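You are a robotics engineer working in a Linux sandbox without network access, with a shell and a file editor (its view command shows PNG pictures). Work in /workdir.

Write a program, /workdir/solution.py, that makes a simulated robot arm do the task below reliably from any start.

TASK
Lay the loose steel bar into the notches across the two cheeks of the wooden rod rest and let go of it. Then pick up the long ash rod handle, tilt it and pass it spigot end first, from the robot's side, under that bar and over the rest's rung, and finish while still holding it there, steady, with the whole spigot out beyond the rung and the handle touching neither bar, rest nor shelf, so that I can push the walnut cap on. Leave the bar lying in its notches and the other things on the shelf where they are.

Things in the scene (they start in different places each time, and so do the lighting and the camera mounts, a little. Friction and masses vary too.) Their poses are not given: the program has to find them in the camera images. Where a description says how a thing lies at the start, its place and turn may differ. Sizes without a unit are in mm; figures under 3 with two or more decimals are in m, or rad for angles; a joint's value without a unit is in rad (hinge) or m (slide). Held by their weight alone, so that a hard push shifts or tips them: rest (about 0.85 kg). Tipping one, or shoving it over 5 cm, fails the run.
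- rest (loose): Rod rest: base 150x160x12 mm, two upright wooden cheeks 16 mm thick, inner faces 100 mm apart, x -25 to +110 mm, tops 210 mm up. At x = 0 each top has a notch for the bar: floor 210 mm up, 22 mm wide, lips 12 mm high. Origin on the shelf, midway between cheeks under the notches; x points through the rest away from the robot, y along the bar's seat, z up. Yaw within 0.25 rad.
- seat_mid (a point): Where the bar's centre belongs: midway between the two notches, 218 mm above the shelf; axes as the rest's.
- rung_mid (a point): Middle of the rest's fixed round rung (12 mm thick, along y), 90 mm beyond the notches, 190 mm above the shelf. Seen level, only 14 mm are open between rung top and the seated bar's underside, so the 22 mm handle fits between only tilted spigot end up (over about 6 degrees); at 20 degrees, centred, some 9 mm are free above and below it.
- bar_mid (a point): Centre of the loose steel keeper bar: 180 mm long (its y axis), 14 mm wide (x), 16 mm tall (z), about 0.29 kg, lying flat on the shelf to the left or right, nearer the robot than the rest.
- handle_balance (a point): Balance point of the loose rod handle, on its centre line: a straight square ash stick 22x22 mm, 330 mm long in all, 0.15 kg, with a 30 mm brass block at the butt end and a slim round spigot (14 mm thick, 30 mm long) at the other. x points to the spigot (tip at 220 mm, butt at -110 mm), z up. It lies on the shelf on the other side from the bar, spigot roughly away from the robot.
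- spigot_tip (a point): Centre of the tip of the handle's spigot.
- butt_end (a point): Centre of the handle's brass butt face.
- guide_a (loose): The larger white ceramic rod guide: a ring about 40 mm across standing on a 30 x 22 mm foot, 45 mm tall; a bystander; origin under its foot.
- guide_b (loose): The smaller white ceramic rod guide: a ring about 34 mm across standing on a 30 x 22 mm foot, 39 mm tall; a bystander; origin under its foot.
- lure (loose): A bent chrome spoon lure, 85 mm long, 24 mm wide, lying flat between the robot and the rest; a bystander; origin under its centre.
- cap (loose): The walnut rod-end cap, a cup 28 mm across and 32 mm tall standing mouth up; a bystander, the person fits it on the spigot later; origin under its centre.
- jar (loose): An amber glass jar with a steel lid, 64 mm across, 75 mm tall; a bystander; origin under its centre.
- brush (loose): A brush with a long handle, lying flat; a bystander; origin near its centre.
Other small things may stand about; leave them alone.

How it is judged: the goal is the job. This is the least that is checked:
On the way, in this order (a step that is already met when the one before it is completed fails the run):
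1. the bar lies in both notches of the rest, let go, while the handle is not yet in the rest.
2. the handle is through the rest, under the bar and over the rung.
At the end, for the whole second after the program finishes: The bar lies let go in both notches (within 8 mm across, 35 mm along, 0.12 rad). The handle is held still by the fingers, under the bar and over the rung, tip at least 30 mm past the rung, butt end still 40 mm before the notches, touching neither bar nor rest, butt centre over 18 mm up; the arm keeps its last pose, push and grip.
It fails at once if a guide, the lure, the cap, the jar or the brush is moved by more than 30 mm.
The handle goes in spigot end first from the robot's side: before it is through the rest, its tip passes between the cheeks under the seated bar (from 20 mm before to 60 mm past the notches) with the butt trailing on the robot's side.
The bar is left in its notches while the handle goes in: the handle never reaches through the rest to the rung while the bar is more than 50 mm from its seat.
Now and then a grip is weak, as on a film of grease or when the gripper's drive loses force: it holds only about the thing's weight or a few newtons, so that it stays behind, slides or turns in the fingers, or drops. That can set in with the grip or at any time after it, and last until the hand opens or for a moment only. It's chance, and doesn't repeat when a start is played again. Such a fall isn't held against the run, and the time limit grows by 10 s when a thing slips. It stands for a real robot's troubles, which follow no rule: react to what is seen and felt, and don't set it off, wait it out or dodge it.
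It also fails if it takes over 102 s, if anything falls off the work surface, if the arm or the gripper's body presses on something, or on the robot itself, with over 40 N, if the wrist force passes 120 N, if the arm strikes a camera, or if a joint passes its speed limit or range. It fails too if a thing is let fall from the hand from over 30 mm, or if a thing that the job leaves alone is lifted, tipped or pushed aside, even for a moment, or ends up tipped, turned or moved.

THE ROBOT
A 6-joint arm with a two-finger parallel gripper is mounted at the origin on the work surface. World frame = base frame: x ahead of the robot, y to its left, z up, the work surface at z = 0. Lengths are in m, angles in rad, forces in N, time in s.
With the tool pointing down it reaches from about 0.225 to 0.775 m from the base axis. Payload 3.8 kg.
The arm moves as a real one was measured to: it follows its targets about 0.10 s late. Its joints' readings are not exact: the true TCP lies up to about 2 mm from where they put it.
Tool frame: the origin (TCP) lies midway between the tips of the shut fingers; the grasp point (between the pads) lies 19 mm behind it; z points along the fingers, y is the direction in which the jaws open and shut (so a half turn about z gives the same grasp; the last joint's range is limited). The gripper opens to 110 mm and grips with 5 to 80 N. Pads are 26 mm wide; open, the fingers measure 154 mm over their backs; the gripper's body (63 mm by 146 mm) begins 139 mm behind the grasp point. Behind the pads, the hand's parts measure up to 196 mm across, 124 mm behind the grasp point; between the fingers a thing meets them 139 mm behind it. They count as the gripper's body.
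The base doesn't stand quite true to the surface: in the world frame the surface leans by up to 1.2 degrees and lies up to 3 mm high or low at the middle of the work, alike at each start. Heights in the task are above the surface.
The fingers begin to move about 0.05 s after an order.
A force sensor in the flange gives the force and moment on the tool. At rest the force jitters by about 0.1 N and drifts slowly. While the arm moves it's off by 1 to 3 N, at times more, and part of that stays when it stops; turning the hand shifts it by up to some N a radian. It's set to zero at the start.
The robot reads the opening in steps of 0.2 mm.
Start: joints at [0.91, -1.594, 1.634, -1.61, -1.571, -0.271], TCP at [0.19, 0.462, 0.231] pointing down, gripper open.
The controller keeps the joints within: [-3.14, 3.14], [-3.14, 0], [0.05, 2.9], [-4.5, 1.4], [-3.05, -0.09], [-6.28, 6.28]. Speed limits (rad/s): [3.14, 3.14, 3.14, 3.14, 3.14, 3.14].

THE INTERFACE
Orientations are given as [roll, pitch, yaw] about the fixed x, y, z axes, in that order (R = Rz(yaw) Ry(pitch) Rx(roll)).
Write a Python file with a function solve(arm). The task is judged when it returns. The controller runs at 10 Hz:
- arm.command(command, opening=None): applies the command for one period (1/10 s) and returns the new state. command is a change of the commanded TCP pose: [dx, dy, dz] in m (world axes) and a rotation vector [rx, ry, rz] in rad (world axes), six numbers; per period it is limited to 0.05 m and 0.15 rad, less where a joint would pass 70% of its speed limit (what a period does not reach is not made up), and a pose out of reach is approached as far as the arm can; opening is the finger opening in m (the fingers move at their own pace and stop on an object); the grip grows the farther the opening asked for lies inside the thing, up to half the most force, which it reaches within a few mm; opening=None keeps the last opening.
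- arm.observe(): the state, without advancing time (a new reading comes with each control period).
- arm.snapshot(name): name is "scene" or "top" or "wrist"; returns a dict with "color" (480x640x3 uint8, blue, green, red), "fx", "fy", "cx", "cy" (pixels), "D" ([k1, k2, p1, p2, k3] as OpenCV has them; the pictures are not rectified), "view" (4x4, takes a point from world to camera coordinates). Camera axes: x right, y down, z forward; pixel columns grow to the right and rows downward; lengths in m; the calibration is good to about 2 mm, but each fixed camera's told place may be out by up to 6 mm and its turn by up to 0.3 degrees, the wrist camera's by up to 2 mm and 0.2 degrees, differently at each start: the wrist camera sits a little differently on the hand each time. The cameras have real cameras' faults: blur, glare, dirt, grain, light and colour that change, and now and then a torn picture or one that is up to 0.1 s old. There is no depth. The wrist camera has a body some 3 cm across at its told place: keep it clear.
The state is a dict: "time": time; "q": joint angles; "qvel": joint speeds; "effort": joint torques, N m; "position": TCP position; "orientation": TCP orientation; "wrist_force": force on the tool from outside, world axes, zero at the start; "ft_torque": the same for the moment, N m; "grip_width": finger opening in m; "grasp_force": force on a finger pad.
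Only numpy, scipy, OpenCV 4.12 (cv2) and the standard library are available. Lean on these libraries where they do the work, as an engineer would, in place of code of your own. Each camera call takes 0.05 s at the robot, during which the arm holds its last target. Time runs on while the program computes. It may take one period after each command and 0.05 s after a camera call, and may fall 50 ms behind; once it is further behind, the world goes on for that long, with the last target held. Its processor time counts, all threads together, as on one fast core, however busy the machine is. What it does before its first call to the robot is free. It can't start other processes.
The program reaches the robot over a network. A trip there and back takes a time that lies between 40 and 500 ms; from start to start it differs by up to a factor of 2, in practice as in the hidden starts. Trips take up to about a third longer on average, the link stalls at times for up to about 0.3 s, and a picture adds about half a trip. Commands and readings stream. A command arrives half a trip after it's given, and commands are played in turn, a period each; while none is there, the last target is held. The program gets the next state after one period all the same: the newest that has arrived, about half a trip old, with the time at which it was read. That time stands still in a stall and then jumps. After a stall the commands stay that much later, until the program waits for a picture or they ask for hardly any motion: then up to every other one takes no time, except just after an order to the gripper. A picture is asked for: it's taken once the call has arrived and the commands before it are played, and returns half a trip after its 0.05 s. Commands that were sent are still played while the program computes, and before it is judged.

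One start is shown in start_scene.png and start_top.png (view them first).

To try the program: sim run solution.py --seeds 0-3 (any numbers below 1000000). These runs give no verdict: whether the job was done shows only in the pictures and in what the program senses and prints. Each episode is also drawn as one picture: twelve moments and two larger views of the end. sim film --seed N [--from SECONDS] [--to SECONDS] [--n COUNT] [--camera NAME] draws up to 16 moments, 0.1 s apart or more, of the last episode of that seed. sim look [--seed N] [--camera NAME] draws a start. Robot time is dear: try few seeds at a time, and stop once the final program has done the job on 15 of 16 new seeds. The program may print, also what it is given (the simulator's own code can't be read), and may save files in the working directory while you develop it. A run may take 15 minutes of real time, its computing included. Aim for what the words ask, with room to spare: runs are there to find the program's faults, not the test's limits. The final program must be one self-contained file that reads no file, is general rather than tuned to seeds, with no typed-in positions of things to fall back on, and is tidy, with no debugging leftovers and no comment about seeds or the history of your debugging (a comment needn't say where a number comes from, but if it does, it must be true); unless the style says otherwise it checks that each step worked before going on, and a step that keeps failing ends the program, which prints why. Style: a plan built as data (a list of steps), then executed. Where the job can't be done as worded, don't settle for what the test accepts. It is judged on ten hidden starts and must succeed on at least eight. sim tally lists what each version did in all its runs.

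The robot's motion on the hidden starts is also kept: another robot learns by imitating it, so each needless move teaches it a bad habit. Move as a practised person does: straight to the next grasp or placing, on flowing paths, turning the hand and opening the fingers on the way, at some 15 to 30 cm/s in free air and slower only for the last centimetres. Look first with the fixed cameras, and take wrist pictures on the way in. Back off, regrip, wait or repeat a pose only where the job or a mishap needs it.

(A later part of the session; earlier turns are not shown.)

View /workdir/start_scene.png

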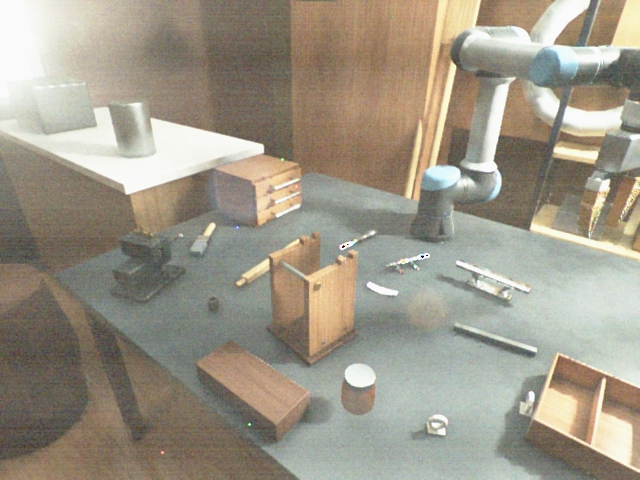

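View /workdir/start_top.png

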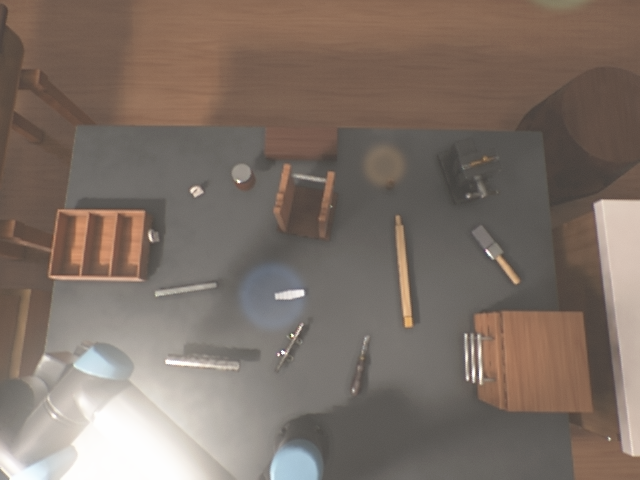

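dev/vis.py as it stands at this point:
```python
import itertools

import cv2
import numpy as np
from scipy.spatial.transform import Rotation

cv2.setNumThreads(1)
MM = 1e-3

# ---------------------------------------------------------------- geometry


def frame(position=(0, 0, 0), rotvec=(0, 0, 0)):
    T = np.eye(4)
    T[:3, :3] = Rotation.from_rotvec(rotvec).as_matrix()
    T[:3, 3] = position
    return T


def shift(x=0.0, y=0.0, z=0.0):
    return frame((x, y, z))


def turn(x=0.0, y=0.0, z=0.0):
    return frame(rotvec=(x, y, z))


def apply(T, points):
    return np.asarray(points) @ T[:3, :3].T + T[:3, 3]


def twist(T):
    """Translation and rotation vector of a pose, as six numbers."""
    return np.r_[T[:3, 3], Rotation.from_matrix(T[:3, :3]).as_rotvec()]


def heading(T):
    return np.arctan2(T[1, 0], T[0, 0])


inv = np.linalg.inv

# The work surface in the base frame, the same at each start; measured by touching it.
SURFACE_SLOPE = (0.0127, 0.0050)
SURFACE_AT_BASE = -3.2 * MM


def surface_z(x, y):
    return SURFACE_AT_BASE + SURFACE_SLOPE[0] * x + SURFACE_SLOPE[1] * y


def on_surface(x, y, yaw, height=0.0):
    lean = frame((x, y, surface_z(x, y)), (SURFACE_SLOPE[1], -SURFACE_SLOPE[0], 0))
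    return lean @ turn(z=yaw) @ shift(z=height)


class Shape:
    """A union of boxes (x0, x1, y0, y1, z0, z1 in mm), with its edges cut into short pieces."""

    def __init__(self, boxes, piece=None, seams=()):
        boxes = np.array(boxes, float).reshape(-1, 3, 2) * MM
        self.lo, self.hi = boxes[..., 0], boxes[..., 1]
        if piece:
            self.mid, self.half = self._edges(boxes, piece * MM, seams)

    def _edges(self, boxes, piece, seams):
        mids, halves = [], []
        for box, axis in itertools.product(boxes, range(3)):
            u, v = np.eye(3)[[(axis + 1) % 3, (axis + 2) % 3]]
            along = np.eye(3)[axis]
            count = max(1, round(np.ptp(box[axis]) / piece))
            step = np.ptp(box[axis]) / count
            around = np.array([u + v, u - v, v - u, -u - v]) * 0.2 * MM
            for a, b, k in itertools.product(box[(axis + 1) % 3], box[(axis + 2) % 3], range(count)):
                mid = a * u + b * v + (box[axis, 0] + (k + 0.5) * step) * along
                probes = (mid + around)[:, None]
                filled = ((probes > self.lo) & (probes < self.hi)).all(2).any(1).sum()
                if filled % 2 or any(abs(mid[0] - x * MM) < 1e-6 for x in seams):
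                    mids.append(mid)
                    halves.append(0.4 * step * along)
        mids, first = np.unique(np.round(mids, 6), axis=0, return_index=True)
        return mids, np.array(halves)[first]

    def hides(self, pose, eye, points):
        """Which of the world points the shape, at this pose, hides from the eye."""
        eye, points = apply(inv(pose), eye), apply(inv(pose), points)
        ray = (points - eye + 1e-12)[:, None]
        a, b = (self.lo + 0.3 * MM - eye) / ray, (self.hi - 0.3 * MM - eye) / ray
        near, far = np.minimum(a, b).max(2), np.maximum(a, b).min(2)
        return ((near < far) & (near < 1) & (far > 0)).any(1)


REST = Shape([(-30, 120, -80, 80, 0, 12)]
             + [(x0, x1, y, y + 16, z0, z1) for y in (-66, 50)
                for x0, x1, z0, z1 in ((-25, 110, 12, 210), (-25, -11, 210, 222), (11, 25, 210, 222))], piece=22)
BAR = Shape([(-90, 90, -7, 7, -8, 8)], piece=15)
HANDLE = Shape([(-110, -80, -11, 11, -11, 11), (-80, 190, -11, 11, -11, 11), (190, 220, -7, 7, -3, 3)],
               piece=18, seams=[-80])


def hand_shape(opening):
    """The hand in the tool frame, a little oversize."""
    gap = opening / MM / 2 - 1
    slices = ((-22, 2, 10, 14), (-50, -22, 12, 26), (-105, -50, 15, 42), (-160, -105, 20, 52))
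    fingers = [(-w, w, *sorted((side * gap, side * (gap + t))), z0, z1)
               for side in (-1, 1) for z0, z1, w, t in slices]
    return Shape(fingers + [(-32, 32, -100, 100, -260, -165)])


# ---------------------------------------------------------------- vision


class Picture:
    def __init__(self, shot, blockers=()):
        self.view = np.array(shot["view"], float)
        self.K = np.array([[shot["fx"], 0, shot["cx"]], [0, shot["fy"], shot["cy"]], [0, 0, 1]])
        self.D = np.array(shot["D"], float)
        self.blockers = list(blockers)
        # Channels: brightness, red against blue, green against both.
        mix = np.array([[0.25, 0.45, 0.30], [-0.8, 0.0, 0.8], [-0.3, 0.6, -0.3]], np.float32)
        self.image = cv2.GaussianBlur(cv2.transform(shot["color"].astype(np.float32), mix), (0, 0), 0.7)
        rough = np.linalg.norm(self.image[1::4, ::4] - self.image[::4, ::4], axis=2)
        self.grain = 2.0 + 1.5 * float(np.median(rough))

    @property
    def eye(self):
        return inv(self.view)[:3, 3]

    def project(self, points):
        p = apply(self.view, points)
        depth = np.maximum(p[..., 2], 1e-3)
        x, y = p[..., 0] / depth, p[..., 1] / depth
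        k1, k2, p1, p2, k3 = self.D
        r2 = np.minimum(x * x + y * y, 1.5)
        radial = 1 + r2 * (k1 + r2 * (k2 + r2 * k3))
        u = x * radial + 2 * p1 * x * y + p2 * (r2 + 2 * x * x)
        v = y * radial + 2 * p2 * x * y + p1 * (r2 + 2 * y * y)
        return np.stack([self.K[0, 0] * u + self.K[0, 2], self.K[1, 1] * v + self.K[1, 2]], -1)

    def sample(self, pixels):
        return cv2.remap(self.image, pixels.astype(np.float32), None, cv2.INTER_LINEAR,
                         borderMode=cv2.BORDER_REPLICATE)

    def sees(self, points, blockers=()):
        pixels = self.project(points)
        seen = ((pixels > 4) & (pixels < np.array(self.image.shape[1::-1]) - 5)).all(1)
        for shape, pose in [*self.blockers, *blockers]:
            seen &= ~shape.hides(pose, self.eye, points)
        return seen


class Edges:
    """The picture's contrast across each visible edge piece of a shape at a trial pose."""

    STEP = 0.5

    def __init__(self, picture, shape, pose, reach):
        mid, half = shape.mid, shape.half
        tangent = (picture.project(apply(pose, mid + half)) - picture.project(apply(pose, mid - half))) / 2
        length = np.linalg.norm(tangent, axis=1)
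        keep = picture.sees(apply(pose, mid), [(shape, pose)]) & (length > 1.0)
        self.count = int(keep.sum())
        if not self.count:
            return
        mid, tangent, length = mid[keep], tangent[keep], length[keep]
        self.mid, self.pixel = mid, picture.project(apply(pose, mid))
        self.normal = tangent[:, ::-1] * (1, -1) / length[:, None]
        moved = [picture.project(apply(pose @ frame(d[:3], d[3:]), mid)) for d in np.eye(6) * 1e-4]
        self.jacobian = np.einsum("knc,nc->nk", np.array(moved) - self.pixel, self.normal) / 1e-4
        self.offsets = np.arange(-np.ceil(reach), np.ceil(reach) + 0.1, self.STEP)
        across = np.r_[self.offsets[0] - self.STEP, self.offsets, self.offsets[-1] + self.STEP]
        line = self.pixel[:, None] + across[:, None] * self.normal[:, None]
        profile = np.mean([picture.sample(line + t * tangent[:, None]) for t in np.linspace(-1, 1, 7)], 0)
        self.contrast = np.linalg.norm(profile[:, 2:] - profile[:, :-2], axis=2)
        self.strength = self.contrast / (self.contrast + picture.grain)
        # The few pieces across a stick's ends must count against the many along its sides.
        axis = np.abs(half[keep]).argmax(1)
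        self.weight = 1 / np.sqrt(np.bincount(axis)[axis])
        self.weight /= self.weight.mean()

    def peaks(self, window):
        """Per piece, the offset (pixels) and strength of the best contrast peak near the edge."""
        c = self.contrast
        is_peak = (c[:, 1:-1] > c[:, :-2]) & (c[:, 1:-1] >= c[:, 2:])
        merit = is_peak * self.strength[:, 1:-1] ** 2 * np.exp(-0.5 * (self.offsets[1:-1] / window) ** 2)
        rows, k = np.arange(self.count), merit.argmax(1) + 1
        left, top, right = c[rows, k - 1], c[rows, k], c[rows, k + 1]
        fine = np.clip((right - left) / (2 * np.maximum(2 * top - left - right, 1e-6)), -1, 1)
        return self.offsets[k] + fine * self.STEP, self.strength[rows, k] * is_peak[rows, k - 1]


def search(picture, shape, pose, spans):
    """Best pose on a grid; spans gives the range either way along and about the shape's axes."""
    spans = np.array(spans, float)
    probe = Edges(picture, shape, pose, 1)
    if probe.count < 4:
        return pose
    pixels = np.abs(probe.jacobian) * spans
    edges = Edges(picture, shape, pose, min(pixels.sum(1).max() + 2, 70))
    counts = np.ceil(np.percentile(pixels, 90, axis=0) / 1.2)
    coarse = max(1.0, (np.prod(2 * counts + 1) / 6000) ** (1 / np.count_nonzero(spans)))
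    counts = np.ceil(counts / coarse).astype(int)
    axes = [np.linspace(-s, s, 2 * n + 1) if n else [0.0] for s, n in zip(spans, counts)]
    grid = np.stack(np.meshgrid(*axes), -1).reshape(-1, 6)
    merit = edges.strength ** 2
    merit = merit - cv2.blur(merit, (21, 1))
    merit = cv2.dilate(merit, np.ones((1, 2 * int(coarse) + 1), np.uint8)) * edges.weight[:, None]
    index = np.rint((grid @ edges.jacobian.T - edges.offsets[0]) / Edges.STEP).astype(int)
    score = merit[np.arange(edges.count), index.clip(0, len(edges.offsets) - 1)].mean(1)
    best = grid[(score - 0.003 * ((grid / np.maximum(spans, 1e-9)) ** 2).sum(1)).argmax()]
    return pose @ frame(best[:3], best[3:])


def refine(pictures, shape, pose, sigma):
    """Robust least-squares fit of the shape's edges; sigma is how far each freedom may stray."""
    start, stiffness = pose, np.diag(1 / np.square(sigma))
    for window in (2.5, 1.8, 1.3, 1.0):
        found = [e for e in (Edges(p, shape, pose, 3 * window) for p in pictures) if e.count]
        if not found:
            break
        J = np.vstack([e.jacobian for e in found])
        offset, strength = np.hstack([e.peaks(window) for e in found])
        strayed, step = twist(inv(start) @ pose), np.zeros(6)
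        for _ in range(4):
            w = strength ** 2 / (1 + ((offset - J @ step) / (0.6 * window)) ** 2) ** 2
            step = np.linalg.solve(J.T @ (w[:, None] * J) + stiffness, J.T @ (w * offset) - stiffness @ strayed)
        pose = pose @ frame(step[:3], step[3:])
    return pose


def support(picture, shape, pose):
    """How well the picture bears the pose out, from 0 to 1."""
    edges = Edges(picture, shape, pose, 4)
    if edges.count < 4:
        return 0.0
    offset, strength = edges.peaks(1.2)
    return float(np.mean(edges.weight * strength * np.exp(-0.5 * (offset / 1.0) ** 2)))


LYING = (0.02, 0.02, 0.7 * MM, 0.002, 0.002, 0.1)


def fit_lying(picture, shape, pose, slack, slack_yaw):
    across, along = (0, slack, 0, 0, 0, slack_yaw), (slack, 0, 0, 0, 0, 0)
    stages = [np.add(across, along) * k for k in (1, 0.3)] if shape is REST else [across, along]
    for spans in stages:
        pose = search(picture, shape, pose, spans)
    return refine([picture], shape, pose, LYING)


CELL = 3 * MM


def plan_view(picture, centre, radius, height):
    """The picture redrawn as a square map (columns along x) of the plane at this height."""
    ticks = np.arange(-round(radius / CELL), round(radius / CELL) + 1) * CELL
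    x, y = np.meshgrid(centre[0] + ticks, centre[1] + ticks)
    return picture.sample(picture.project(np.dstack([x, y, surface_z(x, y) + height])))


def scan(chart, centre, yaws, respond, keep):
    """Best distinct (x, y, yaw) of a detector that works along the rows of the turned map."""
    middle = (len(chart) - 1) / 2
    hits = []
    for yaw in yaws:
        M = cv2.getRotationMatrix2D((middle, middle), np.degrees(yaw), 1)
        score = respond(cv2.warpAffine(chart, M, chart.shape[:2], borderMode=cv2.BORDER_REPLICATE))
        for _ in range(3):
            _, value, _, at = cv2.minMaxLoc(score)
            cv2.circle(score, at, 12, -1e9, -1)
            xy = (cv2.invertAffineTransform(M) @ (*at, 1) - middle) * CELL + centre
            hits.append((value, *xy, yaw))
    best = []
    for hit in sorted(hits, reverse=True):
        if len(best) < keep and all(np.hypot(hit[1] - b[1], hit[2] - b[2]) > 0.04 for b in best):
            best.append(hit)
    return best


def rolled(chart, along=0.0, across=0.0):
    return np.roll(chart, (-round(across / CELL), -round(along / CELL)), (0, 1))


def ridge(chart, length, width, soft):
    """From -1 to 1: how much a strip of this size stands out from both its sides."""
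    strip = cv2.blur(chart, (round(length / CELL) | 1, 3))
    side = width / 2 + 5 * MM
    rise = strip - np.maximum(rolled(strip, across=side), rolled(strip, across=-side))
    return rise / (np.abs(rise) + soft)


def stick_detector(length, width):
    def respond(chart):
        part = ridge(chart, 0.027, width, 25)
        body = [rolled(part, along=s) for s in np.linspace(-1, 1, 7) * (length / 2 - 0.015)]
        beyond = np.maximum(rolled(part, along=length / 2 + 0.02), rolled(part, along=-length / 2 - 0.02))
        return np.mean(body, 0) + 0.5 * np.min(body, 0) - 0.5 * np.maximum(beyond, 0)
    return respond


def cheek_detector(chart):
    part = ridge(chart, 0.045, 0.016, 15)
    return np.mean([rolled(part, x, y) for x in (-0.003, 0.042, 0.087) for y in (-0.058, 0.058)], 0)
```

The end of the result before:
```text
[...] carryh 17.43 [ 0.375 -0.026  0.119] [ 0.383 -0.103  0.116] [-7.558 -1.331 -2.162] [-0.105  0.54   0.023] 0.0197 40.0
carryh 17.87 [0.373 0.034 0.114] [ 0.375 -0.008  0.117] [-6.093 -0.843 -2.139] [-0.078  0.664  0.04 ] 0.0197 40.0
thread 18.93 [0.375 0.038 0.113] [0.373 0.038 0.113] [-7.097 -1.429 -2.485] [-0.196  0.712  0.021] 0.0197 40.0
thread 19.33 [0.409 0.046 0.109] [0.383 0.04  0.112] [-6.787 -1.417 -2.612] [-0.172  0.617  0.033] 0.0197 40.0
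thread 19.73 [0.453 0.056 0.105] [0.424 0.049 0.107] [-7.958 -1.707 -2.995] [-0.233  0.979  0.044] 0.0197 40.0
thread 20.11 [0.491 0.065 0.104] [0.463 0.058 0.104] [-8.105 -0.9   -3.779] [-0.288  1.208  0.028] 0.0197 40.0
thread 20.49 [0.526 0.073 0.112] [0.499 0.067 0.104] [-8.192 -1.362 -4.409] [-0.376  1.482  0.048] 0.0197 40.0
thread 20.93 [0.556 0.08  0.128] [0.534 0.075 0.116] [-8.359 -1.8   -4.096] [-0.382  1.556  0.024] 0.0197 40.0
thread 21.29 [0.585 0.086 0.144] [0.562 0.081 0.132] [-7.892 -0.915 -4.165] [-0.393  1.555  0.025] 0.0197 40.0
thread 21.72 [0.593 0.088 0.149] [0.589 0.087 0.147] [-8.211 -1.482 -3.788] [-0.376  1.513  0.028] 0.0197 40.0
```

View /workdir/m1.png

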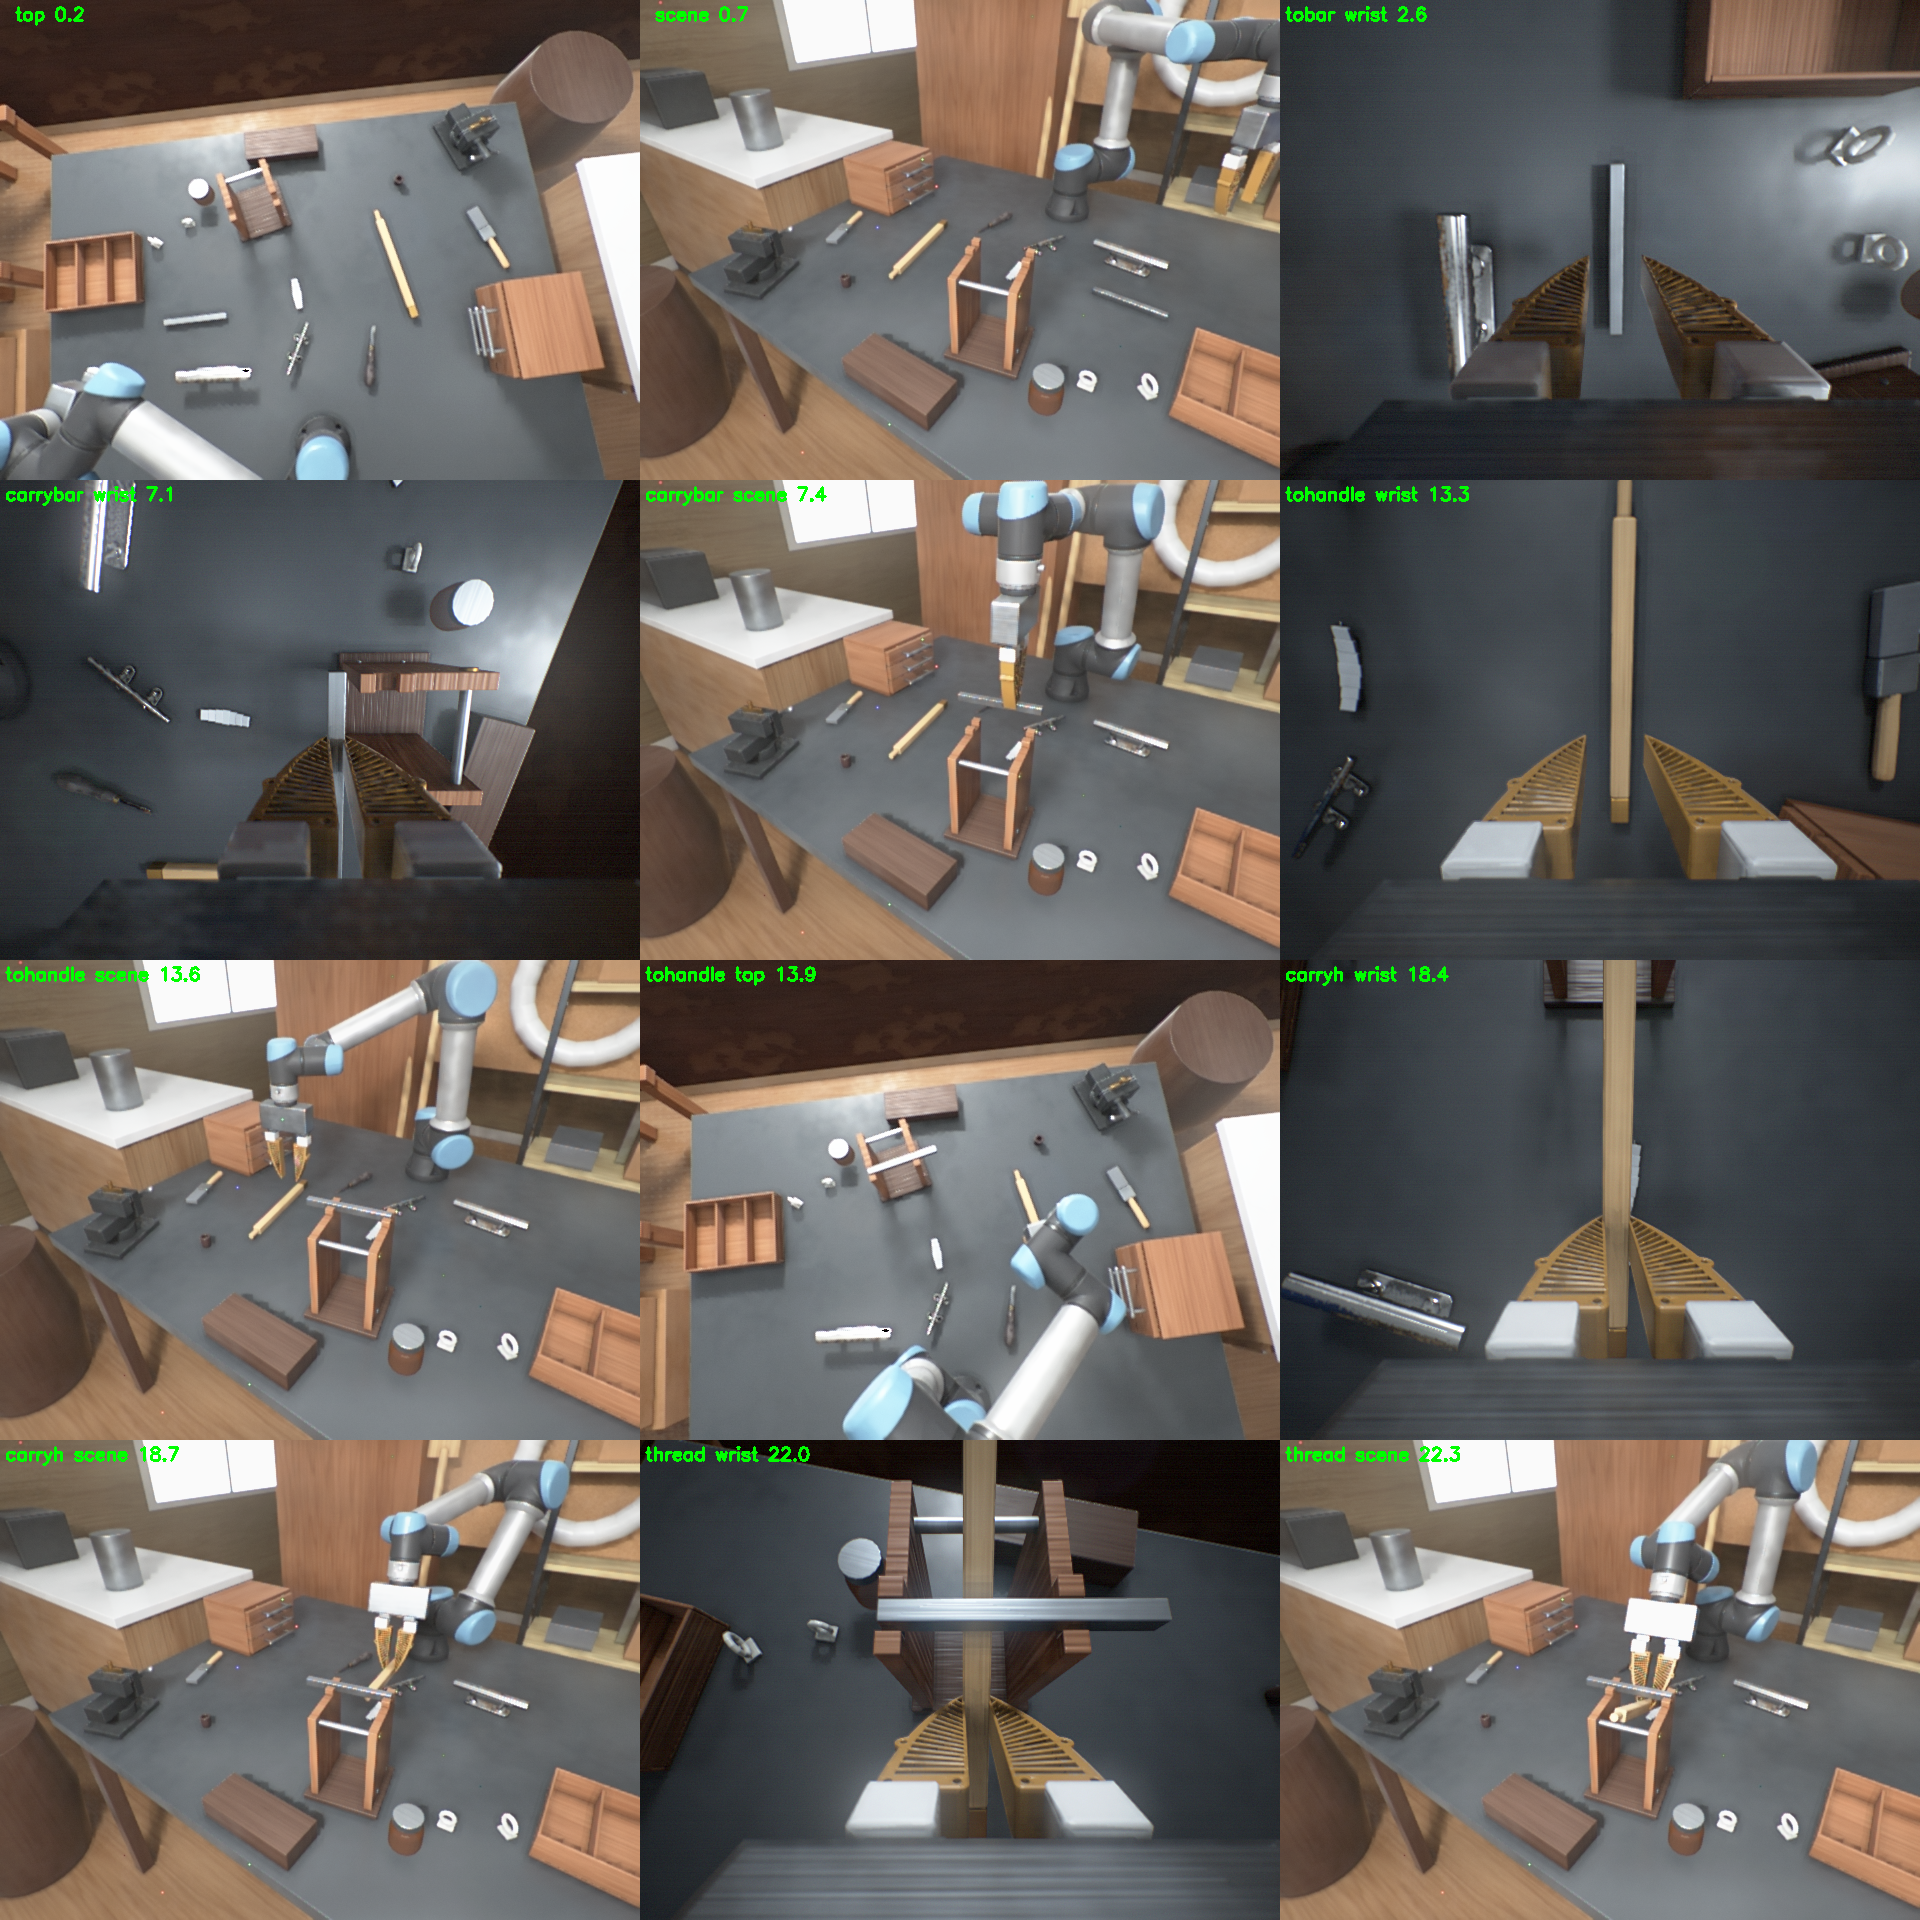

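```bash
cd /workdir; sed -i 's/np.percentile(pixels, 90, axis=0) \/ 1.2/pixels.max(0) \/ 1.2/' dev/vis.py; cat dev/vis.py dev/ctl0.py > dev/p0.py; sim run dev/p0.py --seeds 4-13 | grep -v drawn
cat > dev/grip.py <<'E'
import sys,pickle,glob,itertools,numpy as np
for f in sys.argv[1:]:
    log=pickle.load(open(f,'rb'))[0]; out=[];last=None
    for t,T,s in log:
        k=(round(s['grip_width']*1e3),round(s['grasp_force']/3))
        if k!=last and (s['grasp_force']>0 or (last and last[1]>0)): out.append('%s@%.1f %.1fmm %.1fN'%(t,s['time'],s['grip_width']*1e3,s['grasp_force']))
        last=k
    print(f,out)
E
python3 dev/grip.py data/r_*
```

```text
seed 4: ran (25.82 s, 0.88 s of it while the program computed)
  peaks (forces smoothed over 0.04 s; joint_speed as a share of its limit): {'wrist_N': 3.9, 'joint_speed': 0.36}
  printed:
    top [ 0.66    0.0581 -0.214  -0.    ] [0.4183 0.2918 1.0897 0.008 ] [ 0.4267 -0.3025  0.0344  0.011 ]
    bar [0.4233 0.2916 1.1026 0.008 ] 0.7904840402881964
    inhand [ 0.0001 -0.0011 -0.     -0.0003 -0.     -0.0011] 0.6569423286112348
    rest [ 0.6658  0.0589 -0.2035 -0.    ] 0.7642215056794337
    handle [ 0.4355 -0.307   0.0401  0.0111] 0.7917962239950679
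    /workdir/data/r_1799216016218.pkl
seed 5: ran (28.33 s, 1.23 s of it while the program computed)
  peaks (forces smoothed over 0.04 s; joint_speed as a share of its limit): {'wrist_N': 3.99, 'joint_speed': 0.45}
  printed:
    top [ 0.6575 -0.0115  0.1914  0.    ] [ 0.3529 -0.3034  1.9298  0.008 ] [ 0.445   0.2674 -0.0485  0.011 ]
    bar [ 0.356  -0.3022  1.9364  0.0079] 0.8068133052093389
    inhand [-0.0001 -0.001  -0.0001 -0.0002  0.0001 -0.0022] 0.7560394014499864
    rest [ 0.6611 -0.008   0.2001 -0.0001] 0.7492404082648234
    handle [ 0.4456  0.2672 -0.0464  0.0109] 0.7671001662735359
    /workdir/data/r_1799216022837.pkl
seed 6: ran (27.4 s, 1.24 s of it while the program computed)
  peaks (forces smoothed over 0.04 s; joint_speed as a share of its limit): {'wrist_N': 4.57, 'joint_speed': 0.46}
  printed:
    top [ 0.6903 -0.0166  0.207   0.    ] [ 0.426  -0.2482  2.2538  0.008 ] [ 0.4475  0.2655 -0.225   0.011 ]
    bar [ 0.4275 -0.2457  2.2543  0.008 ] 0.7756564330928709
    inhand [-0.001  -0.001  -0.     -0.0001  0.0001  0.0001] 0.6581826936641523
    rest [ 0.6947 -0.0146  0.1966  0.0001] 0.5667833307330602
    handle [ 0.4499  0.2659 -0.2281  0.011 ] 0.7557178102239721
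    /workdir/data/r_1799216019694.pkl
seed 7: ran (27.81 s, 1.23 s of it while the program computed)
  peaks (forces smoothed over 0.04 s; joint_speed as a share of its limit): {'wrist_N': 3.91, 'joint_speed': 0.47}
  printed:
    top [ 0.6737 -0.0605  0.2044  0.    ] [ 0.4612 -0.2826  1.8653  0.008 ] [0.4309 0.2647 0.1695 0.011 ]
    bar [ 0.4629 -0.281   1.8683  0.008 ] 0.8886916904191915
    inhand [-0.0005 -0.0004 -0.0001 -0.0002 -0.0001 -0.0029] 0.7623265064328649
    rest [ 0.6783 -0.0587  0.1975  0.0001] 0.78649544226646
    handle [0.434  0.2653 0.175  0.0109] 0.8435592308755226
    /workdir/data/r_1799216021724.pkl
seed 8: ran (26.45 s, 0.4 s of it while the program computed)
  peaks (forces smoothed over 0.04 s; joint_speed as a share of its limit): {'wrist_N': 4.05, 'joint_speed': 0.4}
  printed:
    top [ 0.6369 -0.0806  0.0934  0.    ] [0.3604 0.2349 1.444  0.008 ] [ 0.4501 -0.2939  0.1826  0.011 ]
    bar [0.364  0.2383 1.4441 0.0079] 0.8818154182532469
    inhand [-0.0001 -0.0002 -0.0001 -0.0001 -0.     -0.0038] 0.7474075380887221
    rest [ 0.6401 -0.0763  0.0918  0.0001] 0.7813634545656946
    handle [ 0.4519 -0.2914  0.1854  0.0109] 0.8605790724920112
    /workdir/data/r_1799216060119.pkl
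seed 9: ran (28.26 s, 0.12 s of it while the program computed)
  peaks (forces smoothed over 0.04 s; joint_speed as a share of its limit): {'wrist_N': 3.77, 'joint_speed': 0.46}
  printed:
    top [ 0.6578  0.0053  0.152  -0.    ] [ 0.4569 -0.3306  2.1182  0.008 ] [ 0.4335  0.2767 -0.3475  0.011 ]
    bar [ 0.4543 -0.3336  2.1257  0.0079] 0.8538471485545939
    inhand [-0.0004 -0.0015 -0.0001 -0.0001  0.0001 -0.0017] 0.7114225606014896
    rest [0.6573 0.0036 0.1468 0.    ] 0.729354029545261
    handle [ 0.4315  0.2682 -0.3463  0.0109] 0.7754727576490438
    /workdir/data/r_1799216068373.pkl
seed 10: ran (26.07 s, 1.11 s of it while the program computed)
  peaks (forces smoothed over 0.04 s; joint_speed as a share of its limit): {'wrist_N': 3.14, 'joint_speed': 0.42}
  printed:
    top [ 0.6721 -0.0778 -0.1646 -0.    ] [0.3614 0.3279 2.0149 0.008 ] [ 0.4015 -0.3021 -0.0492  0.011 ]
    bar [0.3652 0.3234 2.0202 0.008 ] 0.8698389206153756
    inhand [-0.0005  0.0002 -0.     -0.0003  0.0001 -0.0005] 0.7109085316418863
    rest [ 0.6771 -0.0798 -0.1717 -0.    ] 0.7747062677735198
    handle [ 0.4042 -0.3056 -0.0474  0.011 ] 0.8112160661157587
    /workdir/data/r_1799216069733.pkl
seed 11: ran (24.93 s, 0.7 s of it while the program computed)
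  peaks (forces smoothed over 0.04 s; joint_speed as a share of its limit): {'wrist_N': 4.18, 'joint_speed': 0.37}
  printed:
    top [ 0.6474  0.0327 -0.1087  0.    ] [0.4329 0.3431 1.7766 0.008 ] [ 0.4213 -0.3031  0.1984  0.011 ]
    bar [0.4452 0.342  1.7751 0.008 ] 0.7971504136223382
    inhand [ 0.     -0.0015 -0.0001 -0.0001 -0.0001 -0.004 ] 0.7658780541507904
    rest [ 0.6595  0.0298 -0.1012  0.0001] 0.6891242205891285
    handle [ 0.4287 -0.3074  0.201   0.011 ] 0.6981082526008051
    /workdir/data/r_1799216072384.pkl
seed 12: ran (26.32 s, 0.23 s of it while the program computed)
  peaks (forces smoothed over 0.04 s; joint_speed as a share of its limit): {'wrist_N': 3.13, 'joint_speed': 0.36}
  printed:
    top [ 0.6289  0.1211 -0.1559 -0.    ] [0.4389 0.3538 1.1426 0.008 ] [ 0.4007 -0.2816  0.1313  0.011 ]
    bar [0.4406 0.3498 1.1421 0.0079] 0.8998742424888615
    inhand [-0.0002 -0.0006 -0.0001 -0.0002  0.0001 -0.0021] 0.853542436913918
    rest [ 0.632   0.1178 -0.1562  0.0001] 0.7639093562015438
    handle [ 0.4033 -0.289   0.1312  0.011 ] 0.7681728836224045
    /workdir/data/r_1799216105247.pkl
seed 13: ran (28.44 s, 0.28 s of it while the program computed)
  peaks (forces smoothed over 0.04 s; joint_speed as a share of its limit): {'wrist_N': 4.48, 'joint_speed': 0.49}
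  printed:
    top [ 0.6597 -0.007   0.1073  0.    ] [ 0.4315 -0.2908  1.2514  0.008 ] [ 0.4023  0.349  -0.0866  0.011 ]
    bar [ 0.4297 -0.2959  1.257   0.008 ] 0.9216977654277849
    inhand [-0.0011 -0.0016 -0.0001 -0.0001 -0.0001 -0.0047] 0.8131939096368004
    rest [ 0.6578 -0.0108  0.115   0.0001] 0.8037097264029957
    handle [ 0.4002  0.3407 -0.0837  0.011 ] 0.8047057951835387
    /workdir/data/r_1799216110014.pkl
10 run
data/r_1799215895571.pkl ['closebar@4.3 11.6mm 40.0N', 'release@9.6 23.2mm 0.0N', 'closeh@15.6 19.7mm 40.0N']
data/r_1799215897516.pkl ['closebar@4.6 11.6mm 40.0N', 'release@10.2 13.1mm 4.2N', 'tohandle@10.3 35.8mm 0.0N', 'closeh@16.3 19.7mm 40.0N']
data/r_1799215902121.pkl ['closebar@7.1 11.6mm 40.0N', 'tohandle@13.2 34.1mm 0.0N', 'closeh@20.0 19.7mm 40.0N']
data/r_1799216016218.pkl ['closebar@5.3 13.5mm 2.6N', 'closebar@5.4 11.6mm 40.0N', 'release@10.8 13.1mm 4.2N', 'tohandle@10.9 34.1mm 0.0N', 'closeh@16.9 19.7mm 40.0N']
data/r_1799216019694.pkl ['closebar@7.1 11.6mm 40.0N', 'tohandle@12.4 34.1mm 0.0N', 'closeh@19.1 19.7mm 40.0N']
data/r_1799216021724.pkl ['closebar@7.4 11.6mm 40.0N', 'tohandle@12.7 28.0mm 0.0N', 'closeh@19.0 20.9mm 9.2N', 'closeh@19.1 19.7mm 40.0N']
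data/r_1799216022837.pkl ['closebar@7.6 11.6mm 40.0N', 'tohandle@13.3 33.0mm 0.0N', 'closeh@19.8 19.7mm 40.0N']
data/r_1799216060119.pkl ['closebar@5.4 11.6mm 40.0N', 'tohandle@11.3 23.2mm 0.0N', 'closeh@17.9 19.7mm 40.0N', 'carryh@18.0 19.5mm 28.0N', 'carryh@18.1 19.9mm 23.6N']
data/r_1799216068373.pkl ['closebar@6.9 11.6mm 40.0N', 'tohandle@12.6 16.4mm 0.0N', 'closeh@19.5 19.7mm 40.0N']
data/r_1799216069733.pkl ['closebar@5.3 11.6mm 34.9N', 'carrybar@5.5 11.6mm 40.0N', 'tohandle@11.6 23.2mm 0.0N', 'closeh@17.7 19.7mm 40.0N']
data/r_1799216072384.pkl ['closebar@4.9 11.6mm 40.0N', 'release@10.4 23.2mm 0.0N', 'closeh@16.4 19.7mm 40.0N']
data/r_1799216105247.pkl ['closebar@5.2 11.6mm 35.2N', 'carrybar@5.3 11.6mm 40.0N', 'tohandle@10.7 13.1mm 4.2N', 'tohandle@10.8 35.8mm 0.0N', 'closeh@17.0 19.7mm 40.0N']
data/r_1799216110014.pkl ['closebar@6.7 15.9mm 2.7N', 'closebar@6.8 11.6mm 40.0N', 'tohandle@12.4 14.7mm 0.0N', 'closeh@19.3 19.7mm 40.0N']
```

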